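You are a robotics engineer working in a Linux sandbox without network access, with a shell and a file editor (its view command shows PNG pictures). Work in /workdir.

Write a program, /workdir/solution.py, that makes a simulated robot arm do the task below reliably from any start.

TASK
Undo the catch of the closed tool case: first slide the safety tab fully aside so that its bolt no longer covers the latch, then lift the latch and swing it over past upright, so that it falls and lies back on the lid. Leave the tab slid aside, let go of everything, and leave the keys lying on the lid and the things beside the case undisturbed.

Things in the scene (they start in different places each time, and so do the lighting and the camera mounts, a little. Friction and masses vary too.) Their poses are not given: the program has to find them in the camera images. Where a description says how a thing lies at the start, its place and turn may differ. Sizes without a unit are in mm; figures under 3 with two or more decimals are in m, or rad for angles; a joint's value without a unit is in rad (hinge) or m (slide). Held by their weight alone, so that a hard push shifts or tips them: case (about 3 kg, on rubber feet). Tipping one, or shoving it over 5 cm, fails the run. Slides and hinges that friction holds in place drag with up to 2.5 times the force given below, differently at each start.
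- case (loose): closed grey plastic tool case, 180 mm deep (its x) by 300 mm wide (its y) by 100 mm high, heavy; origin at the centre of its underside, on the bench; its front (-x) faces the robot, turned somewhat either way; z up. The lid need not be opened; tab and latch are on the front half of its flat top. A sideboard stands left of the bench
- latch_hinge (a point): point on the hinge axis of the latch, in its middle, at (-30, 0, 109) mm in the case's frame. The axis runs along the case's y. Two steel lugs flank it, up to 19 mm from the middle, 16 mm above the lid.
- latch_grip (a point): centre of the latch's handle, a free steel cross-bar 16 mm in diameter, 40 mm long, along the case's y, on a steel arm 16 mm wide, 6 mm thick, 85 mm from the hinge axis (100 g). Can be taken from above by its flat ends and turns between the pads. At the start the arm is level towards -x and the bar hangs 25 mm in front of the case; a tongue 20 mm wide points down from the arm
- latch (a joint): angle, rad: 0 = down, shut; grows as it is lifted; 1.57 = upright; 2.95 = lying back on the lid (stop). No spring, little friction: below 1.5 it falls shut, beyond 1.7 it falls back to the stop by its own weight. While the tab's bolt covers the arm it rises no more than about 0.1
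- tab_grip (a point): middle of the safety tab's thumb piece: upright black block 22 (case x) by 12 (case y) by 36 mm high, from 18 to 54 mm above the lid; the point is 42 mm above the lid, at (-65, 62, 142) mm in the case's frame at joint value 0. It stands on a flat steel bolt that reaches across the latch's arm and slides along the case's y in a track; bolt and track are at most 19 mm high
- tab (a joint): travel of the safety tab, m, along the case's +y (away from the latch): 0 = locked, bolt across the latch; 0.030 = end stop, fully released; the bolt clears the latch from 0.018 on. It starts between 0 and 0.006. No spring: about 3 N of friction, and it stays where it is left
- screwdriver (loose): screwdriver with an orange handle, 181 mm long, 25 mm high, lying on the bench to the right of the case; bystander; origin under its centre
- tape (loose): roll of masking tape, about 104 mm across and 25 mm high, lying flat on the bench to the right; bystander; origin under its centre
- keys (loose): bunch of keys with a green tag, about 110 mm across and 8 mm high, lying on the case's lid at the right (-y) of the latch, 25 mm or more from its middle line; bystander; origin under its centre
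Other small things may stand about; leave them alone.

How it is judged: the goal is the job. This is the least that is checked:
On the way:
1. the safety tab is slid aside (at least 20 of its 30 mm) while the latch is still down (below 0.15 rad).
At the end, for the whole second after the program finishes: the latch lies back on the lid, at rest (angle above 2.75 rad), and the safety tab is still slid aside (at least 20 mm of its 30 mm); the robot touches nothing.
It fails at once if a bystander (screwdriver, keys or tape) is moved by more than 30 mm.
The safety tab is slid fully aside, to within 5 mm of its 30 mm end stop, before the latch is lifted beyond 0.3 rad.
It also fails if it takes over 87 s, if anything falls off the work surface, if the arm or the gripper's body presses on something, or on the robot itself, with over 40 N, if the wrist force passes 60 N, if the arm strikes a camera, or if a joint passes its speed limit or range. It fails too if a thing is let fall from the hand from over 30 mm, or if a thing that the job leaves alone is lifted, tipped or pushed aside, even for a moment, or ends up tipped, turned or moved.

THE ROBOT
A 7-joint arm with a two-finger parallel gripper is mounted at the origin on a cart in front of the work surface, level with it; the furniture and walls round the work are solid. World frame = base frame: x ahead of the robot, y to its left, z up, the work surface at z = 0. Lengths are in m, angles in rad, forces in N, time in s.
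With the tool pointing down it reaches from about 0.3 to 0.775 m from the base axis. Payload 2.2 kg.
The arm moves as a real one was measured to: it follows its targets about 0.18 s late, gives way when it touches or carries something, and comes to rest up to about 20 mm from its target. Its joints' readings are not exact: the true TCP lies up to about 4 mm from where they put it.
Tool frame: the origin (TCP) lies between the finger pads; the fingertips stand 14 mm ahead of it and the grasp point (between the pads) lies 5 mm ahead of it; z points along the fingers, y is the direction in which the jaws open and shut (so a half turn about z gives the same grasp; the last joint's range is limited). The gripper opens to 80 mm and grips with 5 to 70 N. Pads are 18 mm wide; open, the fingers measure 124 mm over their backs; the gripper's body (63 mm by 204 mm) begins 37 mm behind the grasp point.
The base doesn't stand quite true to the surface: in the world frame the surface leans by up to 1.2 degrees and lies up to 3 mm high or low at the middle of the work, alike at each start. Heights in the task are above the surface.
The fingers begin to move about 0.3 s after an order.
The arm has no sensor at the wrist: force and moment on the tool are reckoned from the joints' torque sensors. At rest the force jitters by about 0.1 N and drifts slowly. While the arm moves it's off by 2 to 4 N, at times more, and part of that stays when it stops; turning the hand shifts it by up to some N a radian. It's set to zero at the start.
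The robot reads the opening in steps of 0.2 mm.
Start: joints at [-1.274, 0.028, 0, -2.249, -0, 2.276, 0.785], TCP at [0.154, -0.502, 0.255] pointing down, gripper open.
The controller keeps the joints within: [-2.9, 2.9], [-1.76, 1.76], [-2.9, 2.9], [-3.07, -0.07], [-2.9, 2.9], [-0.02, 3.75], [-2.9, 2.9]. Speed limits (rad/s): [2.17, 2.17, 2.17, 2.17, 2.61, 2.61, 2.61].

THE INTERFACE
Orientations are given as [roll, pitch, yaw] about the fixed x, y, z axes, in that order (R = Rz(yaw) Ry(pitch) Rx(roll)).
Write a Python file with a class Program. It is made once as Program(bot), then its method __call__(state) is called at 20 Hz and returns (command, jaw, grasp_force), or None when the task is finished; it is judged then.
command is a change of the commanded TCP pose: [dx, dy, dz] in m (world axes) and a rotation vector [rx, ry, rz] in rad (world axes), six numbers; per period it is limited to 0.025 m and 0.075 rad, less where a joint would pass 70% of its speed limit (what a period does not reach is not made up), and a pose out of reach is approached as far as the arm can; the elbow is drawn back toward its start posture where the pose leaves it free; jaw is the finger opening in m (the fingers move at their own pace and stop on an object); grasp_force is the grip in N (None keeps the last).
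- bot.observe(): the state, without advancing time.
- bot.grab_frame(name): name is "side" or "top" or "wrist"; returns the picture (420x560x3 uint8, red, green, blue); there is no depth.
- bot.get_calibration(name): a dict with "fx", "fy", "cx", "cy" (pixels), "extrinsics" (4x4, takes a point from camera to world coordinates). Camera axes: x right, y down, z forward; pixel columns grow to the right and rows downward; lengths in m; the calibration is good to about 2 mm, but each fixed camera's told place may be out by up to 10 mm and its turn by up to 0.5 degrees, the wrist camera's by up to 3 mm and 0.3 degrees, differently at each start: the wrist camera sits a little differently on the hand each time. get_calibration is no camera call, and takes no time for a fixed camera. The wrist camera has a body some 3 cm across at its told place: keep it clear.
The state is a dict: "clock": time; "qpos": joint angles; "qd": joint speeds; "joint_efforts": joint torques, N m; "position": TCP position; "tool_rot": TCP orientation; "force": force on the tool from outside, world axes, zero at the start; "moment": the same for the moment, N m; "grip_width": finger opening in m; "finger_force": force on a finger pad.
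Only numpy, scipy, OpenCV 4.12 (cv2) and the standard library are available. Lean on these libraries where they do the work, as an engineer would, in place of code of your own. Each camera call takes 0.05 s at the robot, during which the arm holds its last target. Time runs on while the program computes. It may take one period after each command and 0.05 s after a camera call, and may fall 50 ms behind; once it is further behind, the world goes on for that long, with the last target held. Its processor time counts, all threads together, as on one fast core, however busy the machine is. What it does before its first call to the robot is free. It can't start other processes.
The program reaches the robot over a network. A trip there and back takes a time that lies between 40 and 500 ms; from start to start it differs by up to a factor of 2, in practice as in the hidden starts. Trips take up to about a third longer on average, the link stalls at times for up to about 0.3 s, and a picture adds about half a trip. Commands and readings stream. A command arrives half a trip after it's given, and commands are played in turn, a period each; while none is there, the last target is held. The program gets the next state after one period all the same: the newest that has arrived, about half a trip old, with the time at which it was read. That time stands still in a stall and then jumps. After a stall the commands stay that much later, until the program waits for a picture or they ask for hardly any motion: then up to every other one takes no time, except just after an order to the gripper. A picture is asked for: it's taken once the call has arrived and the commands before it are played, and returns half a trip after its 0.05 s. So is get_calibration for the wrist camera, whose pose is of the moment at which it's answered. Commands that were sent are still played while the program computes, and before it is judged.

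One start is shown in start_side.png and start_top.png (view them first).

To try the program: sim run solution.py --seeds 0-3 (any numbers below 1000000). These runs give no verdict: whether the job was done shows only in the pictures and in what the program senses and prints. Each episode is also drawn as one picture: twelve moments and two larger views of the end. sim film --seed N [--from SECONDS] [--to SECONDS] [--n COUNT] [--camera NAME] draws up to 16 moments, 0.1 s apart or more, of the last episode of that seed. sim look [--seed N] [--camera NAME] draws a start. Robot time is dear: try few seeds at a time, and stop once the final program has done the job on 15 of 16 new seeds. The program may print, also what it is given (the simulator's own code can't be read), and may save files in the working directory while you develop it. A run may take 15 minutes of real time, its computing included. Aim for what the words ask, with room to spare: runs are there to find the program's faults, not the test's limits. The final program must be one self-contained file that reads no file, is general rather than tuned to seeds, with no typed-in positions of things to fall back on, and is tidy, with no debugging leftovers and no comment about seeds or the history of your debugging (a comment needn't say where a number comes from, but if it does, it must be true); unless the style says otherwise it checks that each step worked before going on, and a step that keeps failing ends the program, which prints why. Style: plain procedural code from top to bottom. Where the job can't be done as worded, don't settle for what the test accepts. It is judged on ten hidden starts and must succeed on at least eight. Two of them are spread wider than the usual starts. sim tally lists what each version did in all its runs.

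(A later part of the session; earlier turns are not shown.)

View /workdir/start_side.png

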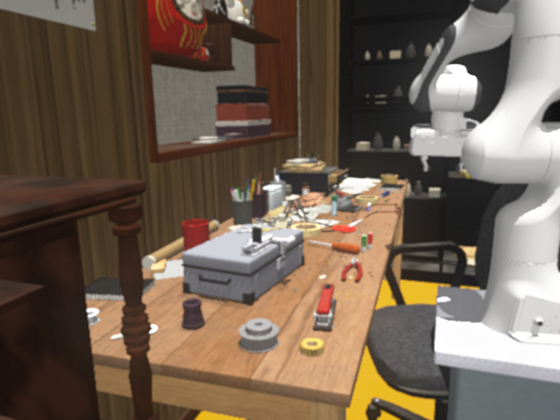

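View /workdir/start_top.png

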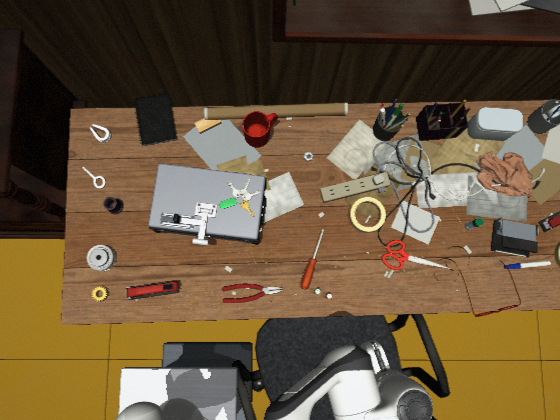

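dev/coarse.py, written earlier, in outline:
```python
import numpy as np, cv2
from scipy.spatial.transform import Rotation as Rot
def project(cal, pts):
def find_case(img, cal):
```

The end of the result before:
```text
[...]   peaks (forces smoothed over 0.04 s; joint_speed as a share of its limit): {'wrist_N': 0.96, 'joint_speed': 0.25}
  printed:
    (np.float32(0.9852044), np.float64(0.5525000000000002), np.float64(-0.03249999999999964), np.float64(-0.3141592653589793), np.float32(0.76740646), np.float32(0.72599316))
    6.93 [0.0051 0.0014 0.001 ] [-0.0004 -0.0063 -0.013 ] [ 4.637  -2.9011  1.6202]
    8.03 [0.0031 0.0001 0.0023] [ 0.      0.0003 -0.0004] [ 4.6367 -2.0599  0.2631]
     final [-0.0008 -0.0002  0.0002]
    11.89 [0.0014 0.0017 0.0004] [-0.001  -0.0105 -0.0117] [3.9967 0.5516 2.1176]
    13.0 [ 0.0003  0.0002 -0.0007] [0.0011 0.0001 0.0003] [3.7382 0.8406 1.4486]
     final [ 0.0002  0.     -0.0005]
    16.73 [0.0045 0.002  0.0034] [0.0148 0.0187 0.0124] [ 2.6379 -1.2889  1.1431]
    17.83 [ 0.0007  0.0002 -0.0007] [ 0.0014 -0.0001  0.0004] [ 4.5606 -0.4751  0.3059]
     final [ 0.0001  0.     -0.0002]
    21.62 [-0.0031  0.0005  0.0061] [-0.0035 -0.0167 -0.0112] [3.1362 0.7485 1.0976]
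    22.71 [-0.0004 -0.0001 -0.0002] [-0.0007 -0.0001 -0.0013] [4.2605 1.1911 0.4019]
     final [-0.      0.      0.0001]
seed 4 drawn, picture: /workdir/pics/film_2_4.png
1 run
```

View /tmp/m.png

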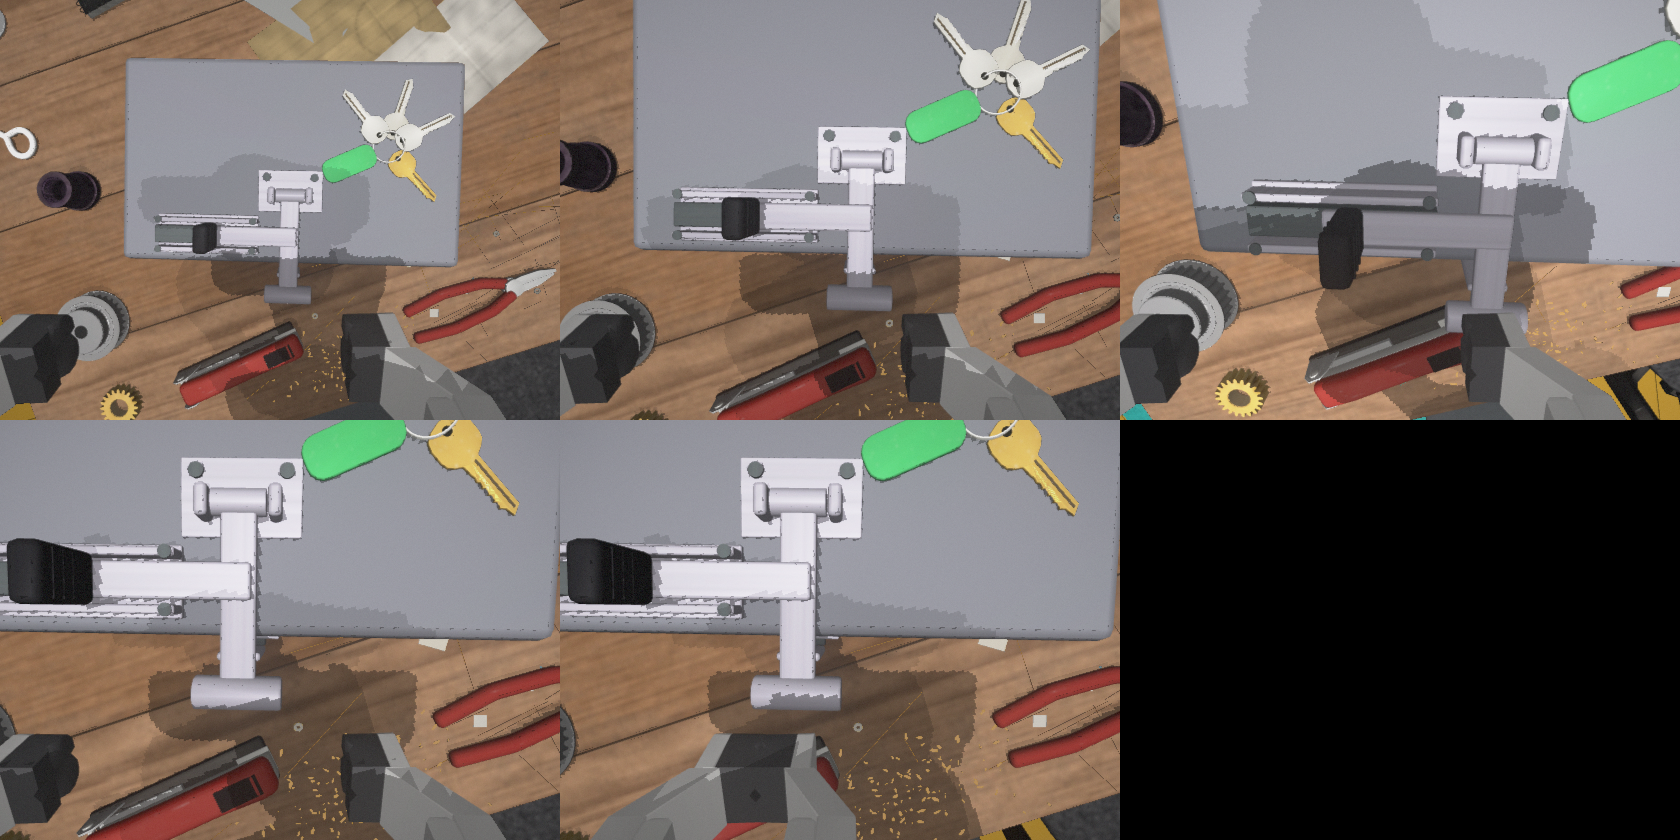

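```bash
cd /workdir; cat > dev/a.py <<'E'
import pickle,cv2,numpy as np,sys
sys.path.insert(0,'dev')
from coarse import *
np.set_printoptions(precision=4, suppress=True,linewidth=200)
log,views,case=pickle.load(open('dev/exp_0.pkl','rb'))
for i,(s,p,r) in enumerate(log):
    if 85<i<215 and i%2==0: print(i,round(s['clock'],3),p*1000,(p-s['position'])*1000,np.round(s['force'],1),round(abs(s['qd']).max(),3))
print([ (round(s['clock'],2),round(s['grip_width'],4)) for s,_,_ in log[-42:]])
for im,cal,st in views:
    T=np.eye(4);T[:3,:3]=Rot.from_euler('xyz',st['tool_rot']).as_matrix();T[:3,3]=st['position']
    H=np.linalg.inv(T)@cal['extrinsics']; print(H[:3,3],Rot.from_matrix(H[:3,:3]).as_euler('xyz'),cal['fx'],cal['cx'],cal['cy'],st['qpos'])
cv2.imwrite('/tmp/m.png',np.vstack([cv2.resize(views[k][0][...,::-1],None,fx=2.5,fy=2.5,interpolation=cv2.INTER_CUBIC) for k in (0,3)]))
E
python3 dev/a.py
```

View /tmp/m.png

View /workdir/pics/film_2_4.png

```text
86 5.733 [490.9364   4.8918 330.2657] [19.7386 63.4352 -2.7124] [ 3.7 -0.7  0.1] 0.255
88 5.833 [491.976    7.7891 330.0296] [16.6711 48.9797 -2.8815] [ 4.  -1.1 -0.1] 0.234
90 5.942 [492.1064   8.1523 330.    ] [13.3943 33.6787 -3.2646] [ 2.5 -1.5  0.5] 0.247
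92 6.033 [492.1064   8.1523 330.    ] [10.8436 22.8451 -3.296 ] [ 4.3 -0.2 -0.9] 0.225
94 6.125 [492.1064   8.1523 330.    ] [ 8.7001 14.2615 -2.5745] [ 4.1 -1.5 -1. ] 0.188
96 6.225 [492.1064   8.1523 330.    ] [ 6.9078  7.478  -1.2495] [ 4.7 -1.8  0.1] 0.141
98 6.342 [492.1064   8.1523 330.    ] [5.6061 2.4705 0.381 ] [ 4.4 -3.   1.3] 0.091
100 6.433 [492.1064   8.1523 330.    ] [5.1939 0.6402 1.1799] [ 3.9 -3.4  1.7] 0.093
102 6.542 [492.1064   8.1523 330.    ] [5.088  0.475  1.3623] [ 3.9 -3.2  1.7] 0.111
104 6.633 [492.1064   8.1523 330.    ] [5.087  0.9666 1.213 ] [ 4.  -3.2  1.8] 0.118
106 6.733 [492.1064   8.1523 330.    ] [5.0867 1.3797 1.0415] [ 4.5 -2.9  1.6] 0.114
108 6.825 [492.1064   8.1523 330.    ] [5.0894 1.4878 0.9754] [ 4.5 -2.8  1.7] 0.11
110 6.933 [492.4478   8.2478 330.0658] [5.438  1.5216 1.0477] [ 4.6 -2.9  1.6] 0.106
112 7.042 [494.6547   8.8653 330.491 ] [7.6501 2.0571 1.512 ] [ 4.6 -3.   1.6] 0.102
114 7.133 [496.8616   9.4828 330.9162] [9.8577 2.6428 1.9693] [ 4.6 -3.1  1.7] 0.097
116 7.242 [497.203    9.5784 330.9819] [10.2009  2.7399  2.0681] [ 4.8 -3.   1.7] 0.094
118 7.333 [497.203    9.5784 330.9819] [10.1994  2.75    2.0926] [ 4.9 -3.   1.7] 0.09
120 7.425 [497.203    9.5784 330.9819] [10.1325  2.7522  2.1143] [ 4.7 -3.   1.6] 0.081
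122 7.533 [497.203    9.5784 330.9819] [9.5954 2.5623 2.194 ] [ 4.3 -2.8  1.2] 0.122
124 7.633 [497.203    9.5784 330.9819] [8.8948 2.0402 2.5742] [ 4.1 -2.9  0.8] 0.105
126 7.733 [497.203    9.5784 330.9819] [8.49   1.515  3.1031] [ 4.1 -2.7  0.5] 0.077
128 7.833 [497.203    9.5784 330.9819] [8.3152 1.3521 3.3823] [ 4.5 -2.6  0.4] 0.077
130 7.933 [497.203    9.5784 330.9819] [8.2257 1.4338 3.3794] [ 4.5 -2.3  0.4] 0.076
132 8.033 [497.4096   9.5857 331.1361] [8.3881 1.5435 3.4374] [ 4.6 -2.1  0.3] 0.075
134 8.133 [498.7454   9.6334 332.1326] [9.7151 1.6232 4.3638] [ 4.6 -2.1  0.1] 0.069
136 8.233 [500.0812   9.6811 333.129 ] [11.043   1.6525  5.3235] [ 4.7 -1.9  0.1] 0.068
138 8.325 [500.2878   9.6885 333.2832] [11.2474  1.6317  5.4814] [ 4.6 -1.9  0.2] 0.067
140 8.433 [500.2878   9.6885 333.2832] [11.2391  1.6109  5.5003] [ 4.8 -1.8  0.1] 0.062
142 8.525 [500.2878   9.6885 333.2832] [11.1358  1.5981  5.4321] [ 4.7 -1.8 -0.1] 0.06
144 8.633 [500.2878   9.6885 333.2832] [10.3715  1.5268  4.8081] [ 4.6 -2.4 -0.4] 0.056
146 8.742 [500.2878   9.6885 333.2832] [8.9952 1.4145 3.8084] [ 4.4 -2.3 -1. ] 0.055
148 8.825 [500.2878   9.6885 333.2832] [8.1379 1.3685 3.3617] [ 4.2 -2.8 -0.8] 0.053
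150 8.933 [500.2878   9.6885 333.2832] [7.5784 1.3698 3.3039] [ 4.2 -2.9 -0.6] 0.053
152 9.033 [500.2878   9.6885 333.2832] [7.4176 1.3732 3.4425] [ 4.2 -2.8 -0.6] 0.053
154 9.133 [500.1847   9.749  332.8842] [7.2821 1.4193 3.1299] [ 4.2 -2.8 -0.4] 0.049
156 9.792 [499.3701  10.2272 329.7328] [ 6.4409  1.8457 -0.0364] [ 4.3 -3.  -0.2] 0.003
158 9.9 [497.7964  11.151  323.6449] [ 4.8664  2.7952 -6.1156] [ 4.3 -3.  -0.3] 0.002
160 9.992 [495.571   12.4574 315.0352] [  2.6386   4.1067 -14.7115] [ 4.4 -2.9 -0.2] 0.013
162 10.092 [492.8453  14.0574 304.4906] [ -0.086    5.6005 -24.8529] [ 4.4 -2.9  0.1] 0.033
164 10.208 [489.8053  15.8421 292.7295] [ -3.2587   6.8062 -34.5243] [ 4.6 -2.3  1.4] 0.065
166 10.275 [486.658   17.6896 280.5536] [ -6.8242   8.0018 -44.281 ] [ 4.1 -2.4  2.1] 0.113
168 10.392 [483.6179  19.4742 268.7926] [ -9.6425   8.2862 -47.7868] [ 4.1 -2.9  2.3] 0.241
170 10.5 [480.8923  21.0743 258.248 ] [-10.479    8.2316 -46.624 ] [ 4.  -1.7  3.8] 0.312
172 10.592 [478.6668  22.3807 249.6383] [-10.2298   8.0608 -43.8279] [ 4.1 -0.2  2.9] 0.335
174 10.7 [477.0931  23.3045 243.5504] [ -8.4137   7.2691 -36.2019] [ 4.3 -0.4  1.3] 0.337
176 10.783 [476.2786  23.7827 240.399 ] [ -6.59     6.522  -29.3583] [ 3.4 -0.9  0.6] 0.315
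178 10.908 [476.1754  23.8432 240.    ] [ -3.1116   4.974  -16.6028] [3.5 0.9 2. ] 0.256
180 11.0 [476.1754  23.8432 240.    ] [-1.0116  3.9927 -8.93  ] [4.2 0.7 1.4] 0.196
182 11.083 [476.1754  23.8432 240.    ] [ 0.3694  3.2585 -3.791 ] [4.7 0.3 1.6] 0.131
184 11.2 [476.1754  23.8432 240.    ] [1.3473 2.5006 0.0414] [4.3 0.3 1.9] 0.036
186 11.308 [476.1754  23.8432 240.    ] [1.4698 2.0241 0.6249] [3.9 0.4 2.3] 0.014
188 11.4 [476.1754  23.8432 240.    ] [1.4532 1.7193 0.5893] [3.8 0.5 2.3] 0.024
190 11.483 [476.1754  23.8432 240.    ] [1.4514 1.6091 0.5646] [3.8 0.5 2.3] 0.027
192 11.6 [476.1754  23.8432 240.    ] [1.4416 1.6185 0.524 ] [3.7 0.4 2.2] 0.029
194 11.692 [476.1754  23.8432 240.    ] [1.4324 1.6636 0.492 ] [3.9 0.5 2.1] 0.026
196 11.808 [476.1754  23.8432 240.    ] [1.4239 1.6948 0.4548] [4.  0.6 2.2] 0.027
198 11.892 [476.2704  23.9571 240.0288] [1.5123 1.8141 0.4588] [4.  0.6 2.1] 0.024
200 12.008 [476.8841  24.6933 240.215 ] [2.1191 2.5423 0.609 ] [4.  0.6 2. ] 0.025
202 12.1 [477.4978  25.4295 240.4012] [2.7266 3.2727 0.77  ] [4.  0.6 2. ] 0.026
204 12.2 [477.5928  25.5434 240.43  ] [2.8164 3.3844 0.7743] [4.1 0.6 2. ] 0.024
206 12.308 [477.5928  25.5434 240.43  ] [2.6046 3.2341 0.5923] [4.2 0.5 1.8] 0.104
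208 12.408 [477.5928  25.5434 240.43  ] [2.1005 2.7743 0.1758] [3.9 1.1 2. ] 0.119
210 12.5 [477.5928  25.5434 240.43  ] [ 1.7861  2.2364 -0.0945] [3.9 0.8 1.5] 0.062
212 12.608 [477.5928  25.5434 240.43  ] [ 1.7036  1.7702 -0.1826] [3.8 0.9 1.3] 0.019
214 12.708 [477.5928  25.5434 240.43  ] [ 1.7012  1.6648 -0.1976] [3.7 0.8 1.5] 0.017
[(23.75, 0.0799), (23.82, 0.0799), (24.27, 0.0799), (24.34, 0.0799), (24.39, 0.0799), (24.43, 0.0799), (24.48, 0.0799), (24.53, 0.0799), (24.59, 0.0799), (24.65, 0.0799), (24.69, 0.0797), (24.73, 0.0772), (24.78, 0.0731), (24.84, 0.0676), (24.9, 0.0617), (24.93, 0.0592), (24.97, 0.0552), (25.04, 0.0477), (25.09, 0.0427), (25.15, 0.0368), (25.2, 0.0318), (25.25, 0.0268), (25.29, 0.0227), (25.33, 0.0186), (25.37, 0.0152), (25.44, 0.0077), (25.49, 0.003), (25.53, 0.0014), (25.59, 0.0005), (25.64, 0.0005), (25.69, 0.0005), (25.73, 0.0005), (25.79, 0.0005), (25.85, 0.0005), (25.89, 0.0005), (25.93, 0.0005), (25.98, 0.0005), (25.98, 0.0005), (26.08, 0.0005), (26.15, 0.0005), (26.19, 0.0005), (26.25, 0.0005)]
[ 0.0704  0.0244 -0.0789] [-0.337  -0.0002  1.5721] 374.8504322655176 286.36320681157025 213.61250183170347 [-0.1368 -0.288   0.1704 -2.4796 -0.0815  2.482   1.1898]
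[ 0.0704  0.0244 -0.0789] [-0.337  -0.0002  1.5721] 374.8504322655176 286.36320681157025 213.61250183170347 [-0.0548 -0.1695  0.1115 -2.6196 -0.2207  2.7229  1.3469]
[ 0.0704  0.0244 -0.0789] [-0.337  -0.0002  1.5721] 374.8504322655176 286.36320681157025 213.61250183170347 [ 0.0501  0.1034  0.0372 -2.346  -0.0059  2.4485  1.1912]
[ 0.0704  0.0244 -0.0789] [-0.337  -0.0002  1.5721] 374.8504322655176 286.36320681157025 213.61250183170347 [-0.0453 -0.0961  0.0342 -2.7314 -0.2831  2.8734  1.3523]
[ 0.0704  0.0244 -0.0789] [-0.337  -0.0002  1.5721] 374.8504322655176 286.36320681157025 213.61250183170347 [-0.0581 -0.0961  0.0474 -2.7316 -0.2831  2.8739  1.3523]
```

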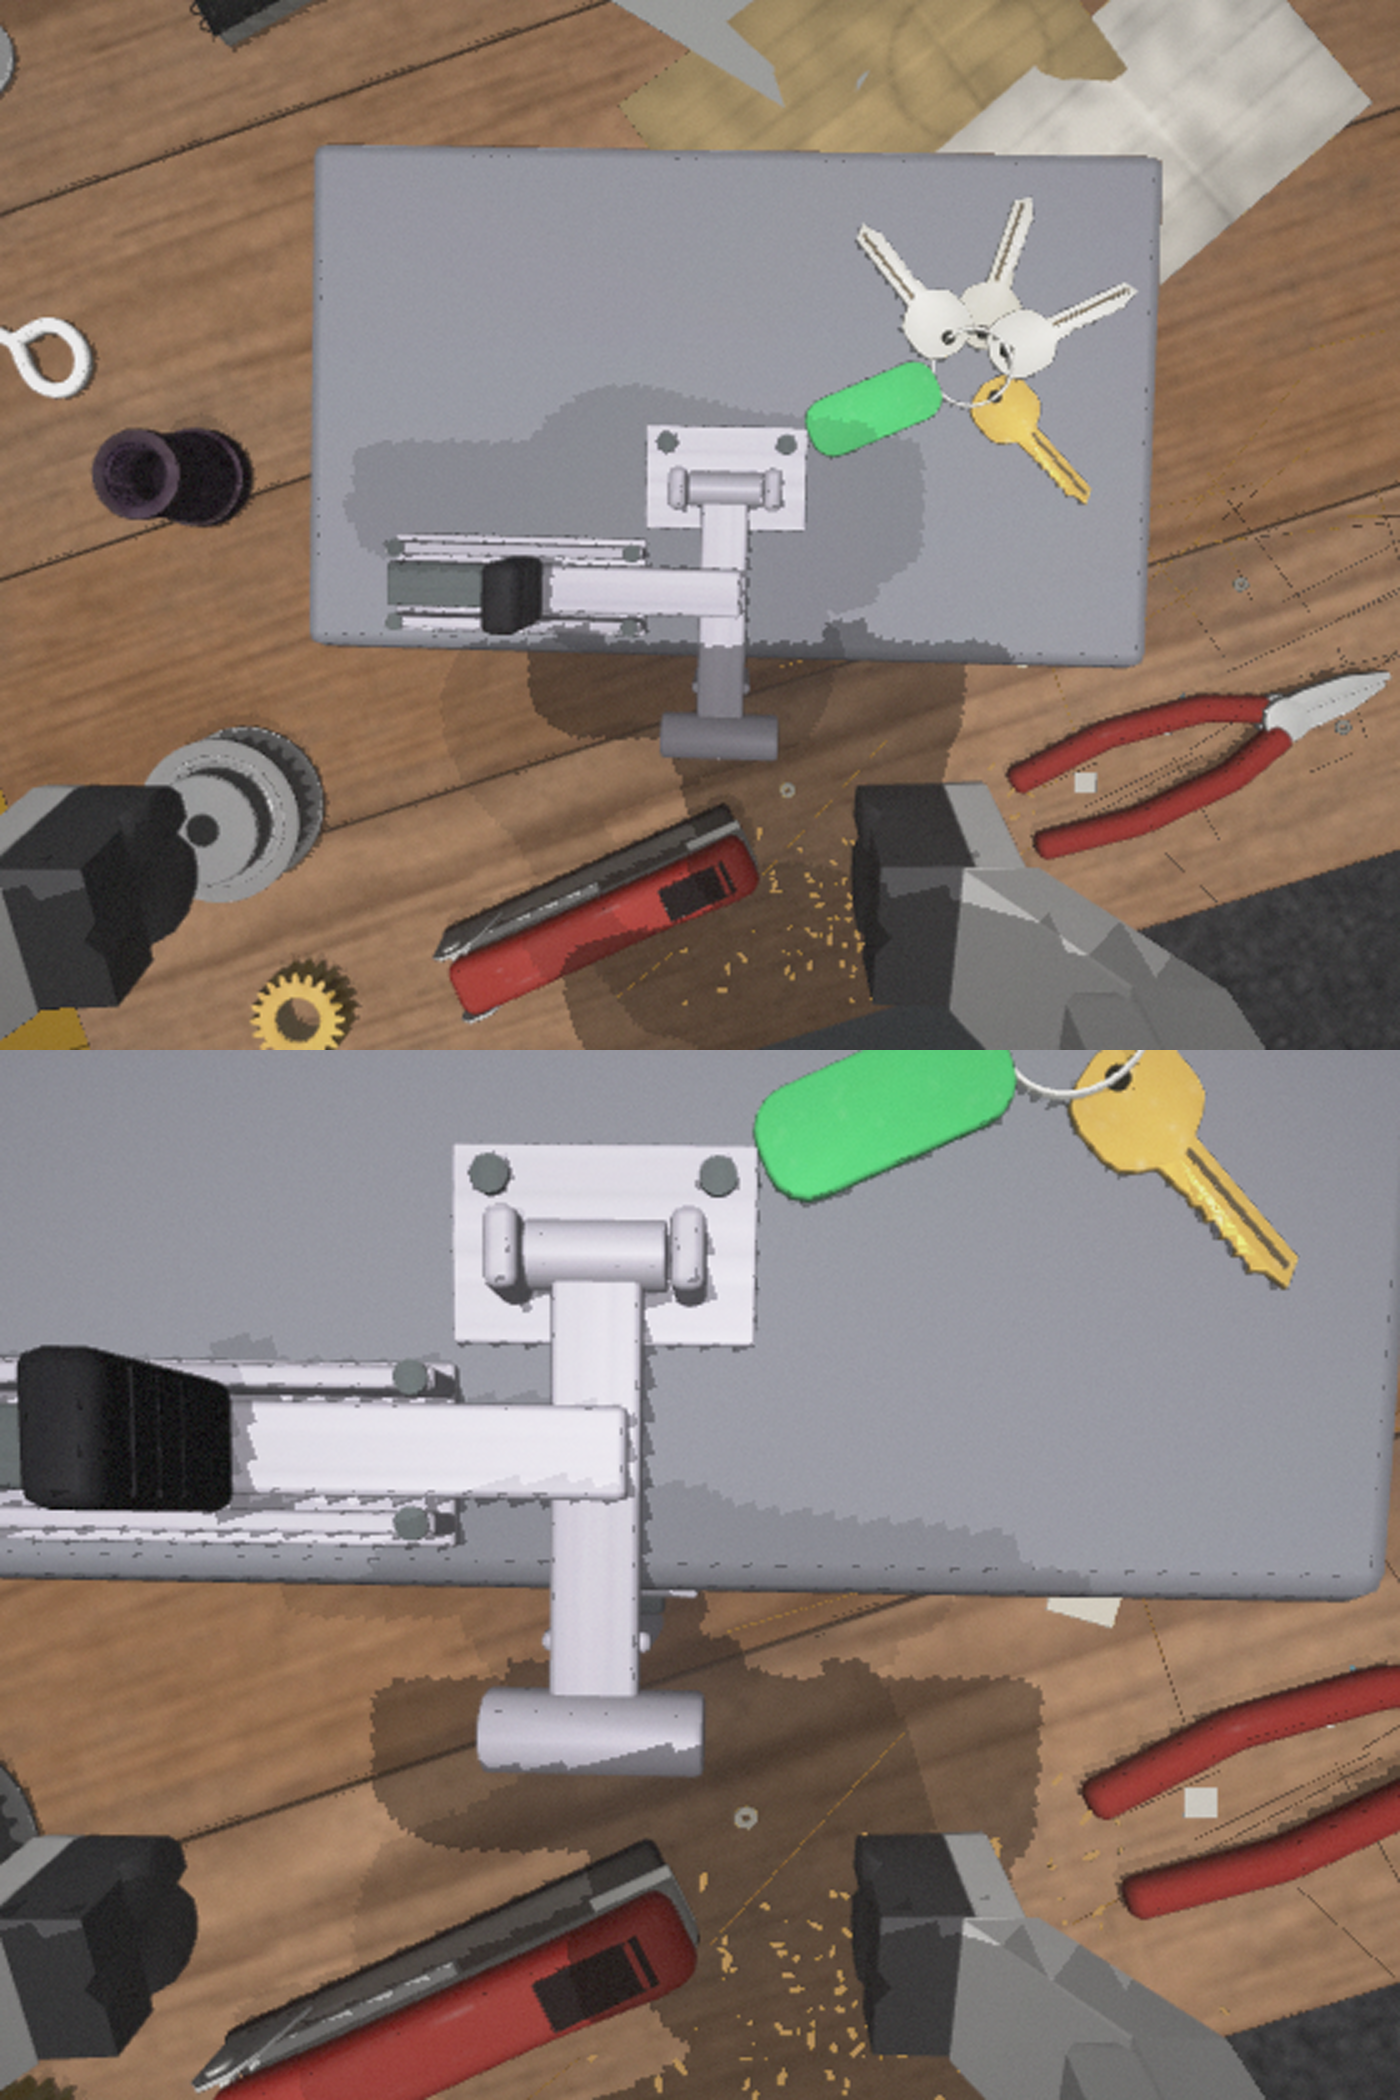

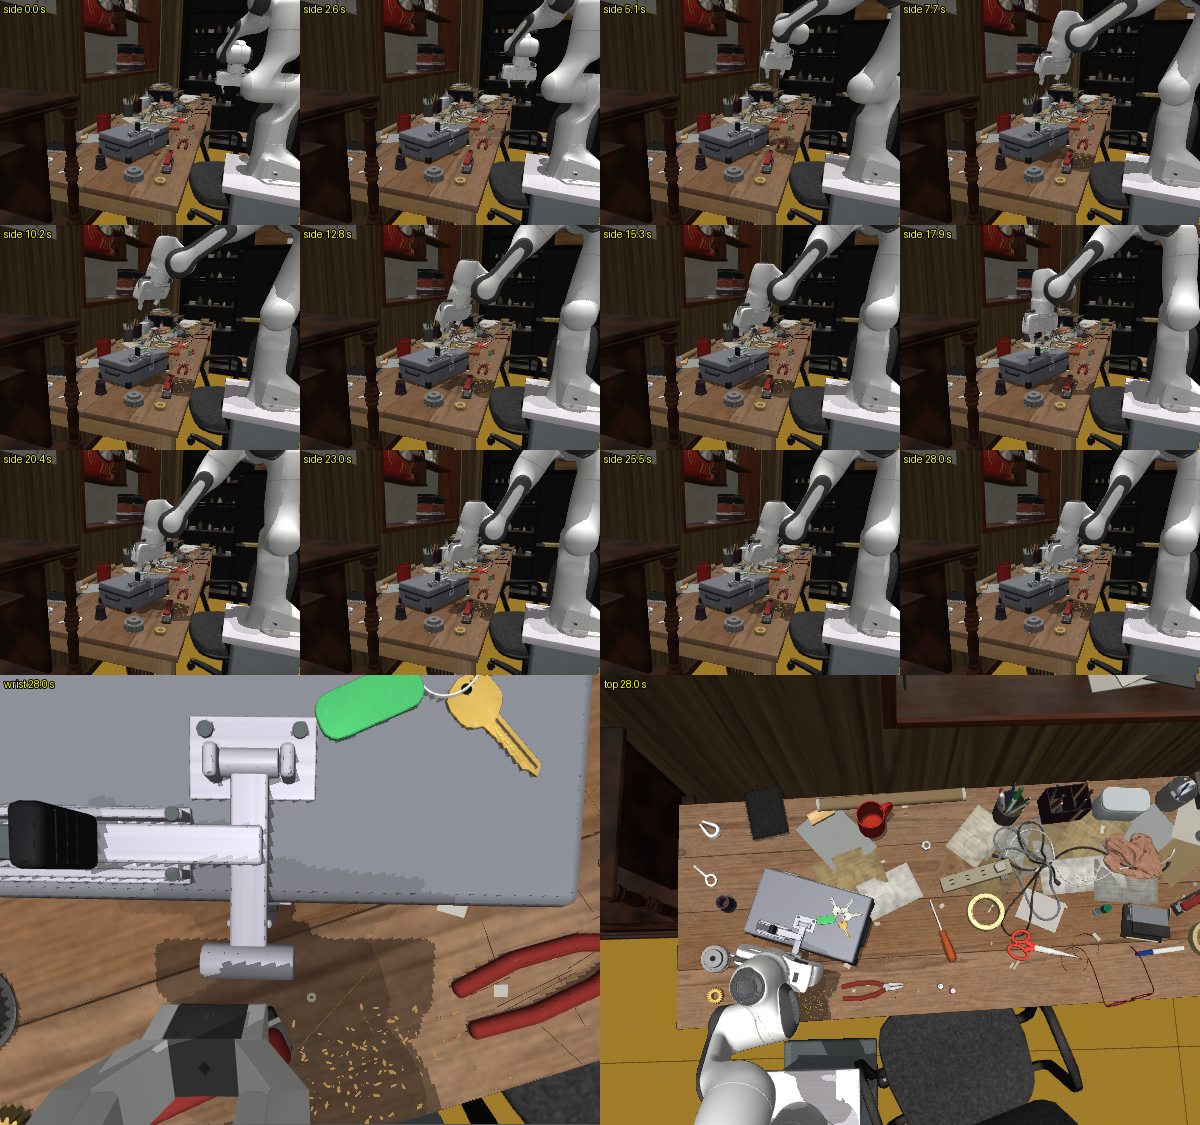

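```bash
cd /workdir; cat > dev/b.py <<'E'
import pickle,cv2,numpy as np,sys
sys.path.insert(0,'dev')
from coarse import *
from scipy.optimize import least_squares
np.set_printoptions(precision=4, suppress=True,linewidth=200)
log,views,case=pickle.load(open('dev/exp_0.pkl','rb'))
# triangulate hand-picked points (views 0,1,3)
def tri(obs):
    f=lambda p:np.concatenate([project(views[k][1],p)-uv for k,uv in obs])
    r=least_squares(f,[.5,0,.1]);return r.x,np.abs(r.fun).max()
z=lambda u,v,o=0:np.array([(u+.5)/2.5-.5,(v-o+.5)/2.5-.5])
P={'plate_bl':[(0,z(648,425)),(3,z(454,1145,1050))],'plate_br':[(0,z(807,428)),(3,z(758,1148,1050))],
'plate_fl':[(0,z(647,527)),(3,z(456,1340,1050))],'plate_fr':[(0,z(805,530)),(3,z(754,1344,1050))],
'screwl':[(0,z(666,441)),(3,z(488,1172,1050)),(2,(335,110))],'screwr':[(0,z(786,444)),(3,z(718,1175,1050)),(2,(430.5,112))],
'bar':[(0,z(719,737)),(3,z(591,1733,1050))]}
Q={k:tri(v) for k,v in P.items()}
for k in Q: print(k,Q[k])
d=Q['plate_bl'][0]-Q['plate_br'][0]; yaw=np.arctan2(-d[0],d[1]); C=Rot.from_euler('z',yaw); o=Q['bar'][0]-C.apply([-.115,0,.109]); print(yaw,o)
for k in Q: print(k,C.inv().apply(Q[k][0]-o))
def back(k,uv,zz):
    f=lambda p:project(views[k][1],o+C.apply([p[0],p[1],zz]))-uv
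    return least_squares(f,[0,0]).x
for uv in ((316,146),(1163,157),(1142,666),(310,642)): print(back(0,z(*uv),.097))
E
python3 dev/b.py
```

```text
plate_bl (array([ 0.5605, -0.0103,  0.0955]), np.float64(2.3137007652344437))
plate_br (array([ 0.5433, -0.0638,  0.0929]), np.float64(2.199978534402476))
plate_fl (array([0.5262, 0.0005, 0.0986]), np.float64(1.7562099469819827))
plate_fr (array([ 0.509 , -0.052 ,  0.0939]), np.float64(2.2072526280485363))
screwl (array([ 0.5514, -0.0159,  0.1027]), np.float64(2.456078333730062))
screwr (array([ 0.538 , -0.0546,  0.1033]), np.float64(2.1458534412655297))
bar (array([ 0.4529, -0.0036,  0.1201]), np.float64(1.5241166294647996))
-0.3118100440376076 [ 0.5624 -0.0389  0.0111]
plate_bl [-0.0105  0.0267  0.0844]
plate_br [-0.0105 -0.0296  0.0818]
plate_fl [-0.0465  0.0264  0.0875]
plate_fr [-0.0468 -0.0288  0.0828]
screwl [-0.0175  0.0185  0.0917]
screwr [-0.0184 -0.0224  0.0922]
bar [-0.115  0.     0.109]
[0.0833 0.1347]
[ 0.0785 -0.149 ]
[-0.0925 -0.1441]
[-0.0839  0.1395]
```

```bash
cd /workdir; cat > dev/fine.py <<'E'
import numpy as np, cv2
from scipy.spatial.transform import Rotation as Rot
from scipy.optimize import least_squares
from scipy.ndimage import gaussian_filter1d, uniform_filter1d
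from coarse import project, find_case
def to_world(pose, pts):
    return Rot.from_euler('xyz',pose[3:]).apply(pts)+pose[:3]
def sample(img,uv):
    return cv2.remap(img,uv.astype(np.float32),None,cv2.INTER_LINEAR,borderMode=cv2.BORDER_REPLICATE)
def lid_edges(hx=.089,hy=.149,z=.096):
    return [((hx,-.14,z),(hx,.14,z)),((-hx,-.14,z),(-hx,-.02,z)),((-hx,.02,z),(-hx,.14,z)),((-.08,hy,z),(.08,hy,z)),((-.08,-hy,z),(.08,-hy,z))]
def measure(img,cal,pose,edges,reach):
    f=np.log(img.astype(np.float32)+15); m=f.mean(2,keepdims=True); f=np.dstack([f-m,0.25*m])
    off=np.arange(-reach,reach+.1,.5); out=[]
    for k,(a,b) in enumerate(edges):
        n=max(3,int(np.linalg.norm(np.subtract(a,b))/.002))
        pts=np.linspace(a,b,n); uv=project(cal,to_world(pose,pts))
        t=uv[-1]-uv[0]; nrm=np.array([-t[1],t[0]])/np.linalg.norm(t)
        prof=sample(f,uv[:,None]+off[:,None]*nrm)
        g=np.linalg.norm(uniform_filter1d(gaussian_filter1d(prof,2,axis=1,order=1),5,axis=0),axis=2)
        j=g.argmax(1); ok=(uv>reach).all(1)&(uv<np.array([560,420])-reach).all(1)
        for i in np.flatnonzero(ok): out.append(np.r_[pts[i],uv[i]+off[j[i]]*nrm,nrm,g[i,j[i]],k])
    return np.array(out)
def fit(img,cal,pose,edges,reaches=(20,8,4),sig=(.05,.05,.02,.02,.02,.2)):
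    p0=pose.copy()
    for r in reaches:
        M=measure(img,cal,pose,edges,r)
        res=lambda p:np.r_[((project(cal,to_world(p,M[:,:3]))-M[:,3:5])*M[:,5:7]).sum(1),(p-p0)/sig]
        s=least_squares(res,pose,loss='cauchy',f_scale=r/6,x_scale=.01); pose=s.x
    return pose,M,s.fun[:-6]
if __name__=='__main__':
    import pickle
    np.set_printoptions(precision=4, suppress=True,linewidth=200)
    log,views,b=pickle.load(open('dev/exp_0.pkl','rb'))
    pose=np.array([b[1],b[2],0,0,0,b[3]]); outs=[]
    for im,cal,st in views[:2]:
        pose,M,r=fit(im,cal,pose,lid_edges()); print(pose,np.median(abs(r)))
        for k in range(5): print(k,np.round(r[M[:,8]==k][::6],1))
    for im,cal,st in (views[0],views[1],views[3]):
        if im is not views[3][0]: pose,M,r=fit(im,cal,pose,lid_edges())
        X,Y=np.meshgrid(np.arange(.01,-.13,-.0002),np.arange(.12,-.05,-.0002),indexing='ij')
        row=[]
        for z in (.102,.112):
            o=sample(im,project(cal,to_world(pose,np.c_[X.ravel(),Y.ravel(),X.ravel()*0+z])).reshape(*X.shape,2))[...,::-1].copy()
            o[::50,::3]=(0,0,255);o[::3,::50]=(0,0,255); row.append(o)
        outs.append(np.hstack(row))
    cv2.imwrite('/tmp/m.png',np.vstack(outs))
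E
python3 dev/fine.py
```

View /tmp/m.png

```text
[ 0.5586 -0.0434 -0.0026 -0.0221 -0.0014 -0.3383] 0.12420251157443911
0 [-0.4 -0.4  0.1  0.1  0.1 -0.4 -0.4 -0.4  0.1  0.1 -0.4 -0.4  0.1  0.1  0.1 -0.4 -0.5  0.   0.   0.  -0.5 -0.5  0.   0. ]
1 [0.1 0.1 0.1 0.1 0.1 0.1 0.1 0.1 0.1 0.1]
2 [0.1 0.1 0.1 0.1 0.1 0.1 0.1 0.1 0.1 0.2]
3 [-0.  -0.   0.   0.   0.   0.  -0.4 -0.4  0.1 -0.4  0.1 -0.4 -0.4 -0.4]
4 [ 0.1  0.1  0.1  0.1  0.   0.   0.   0.  -0.  -0.  -0.   0.5  0.4  0.4]
[ 0.5576 -0.0405 -0.0027 -0.0224  0.0027 -0.3327] 0.004377234804378495
0 []
1 [0. 0. 0. 0. 0. 0. 0. 0. 0. 0.]
2 [-0.5  0.   0.   0.   0.   0.   0.   0.   0.   0. ]
3 [ 0.  0.  0.  0.  0.  0.  0. -0. -0. -0. -0. -0. -0.]
4 [ 0.  0.  0. -0. -0. -0. -0. -0. -0. -0. -0. -0. -0.]
```

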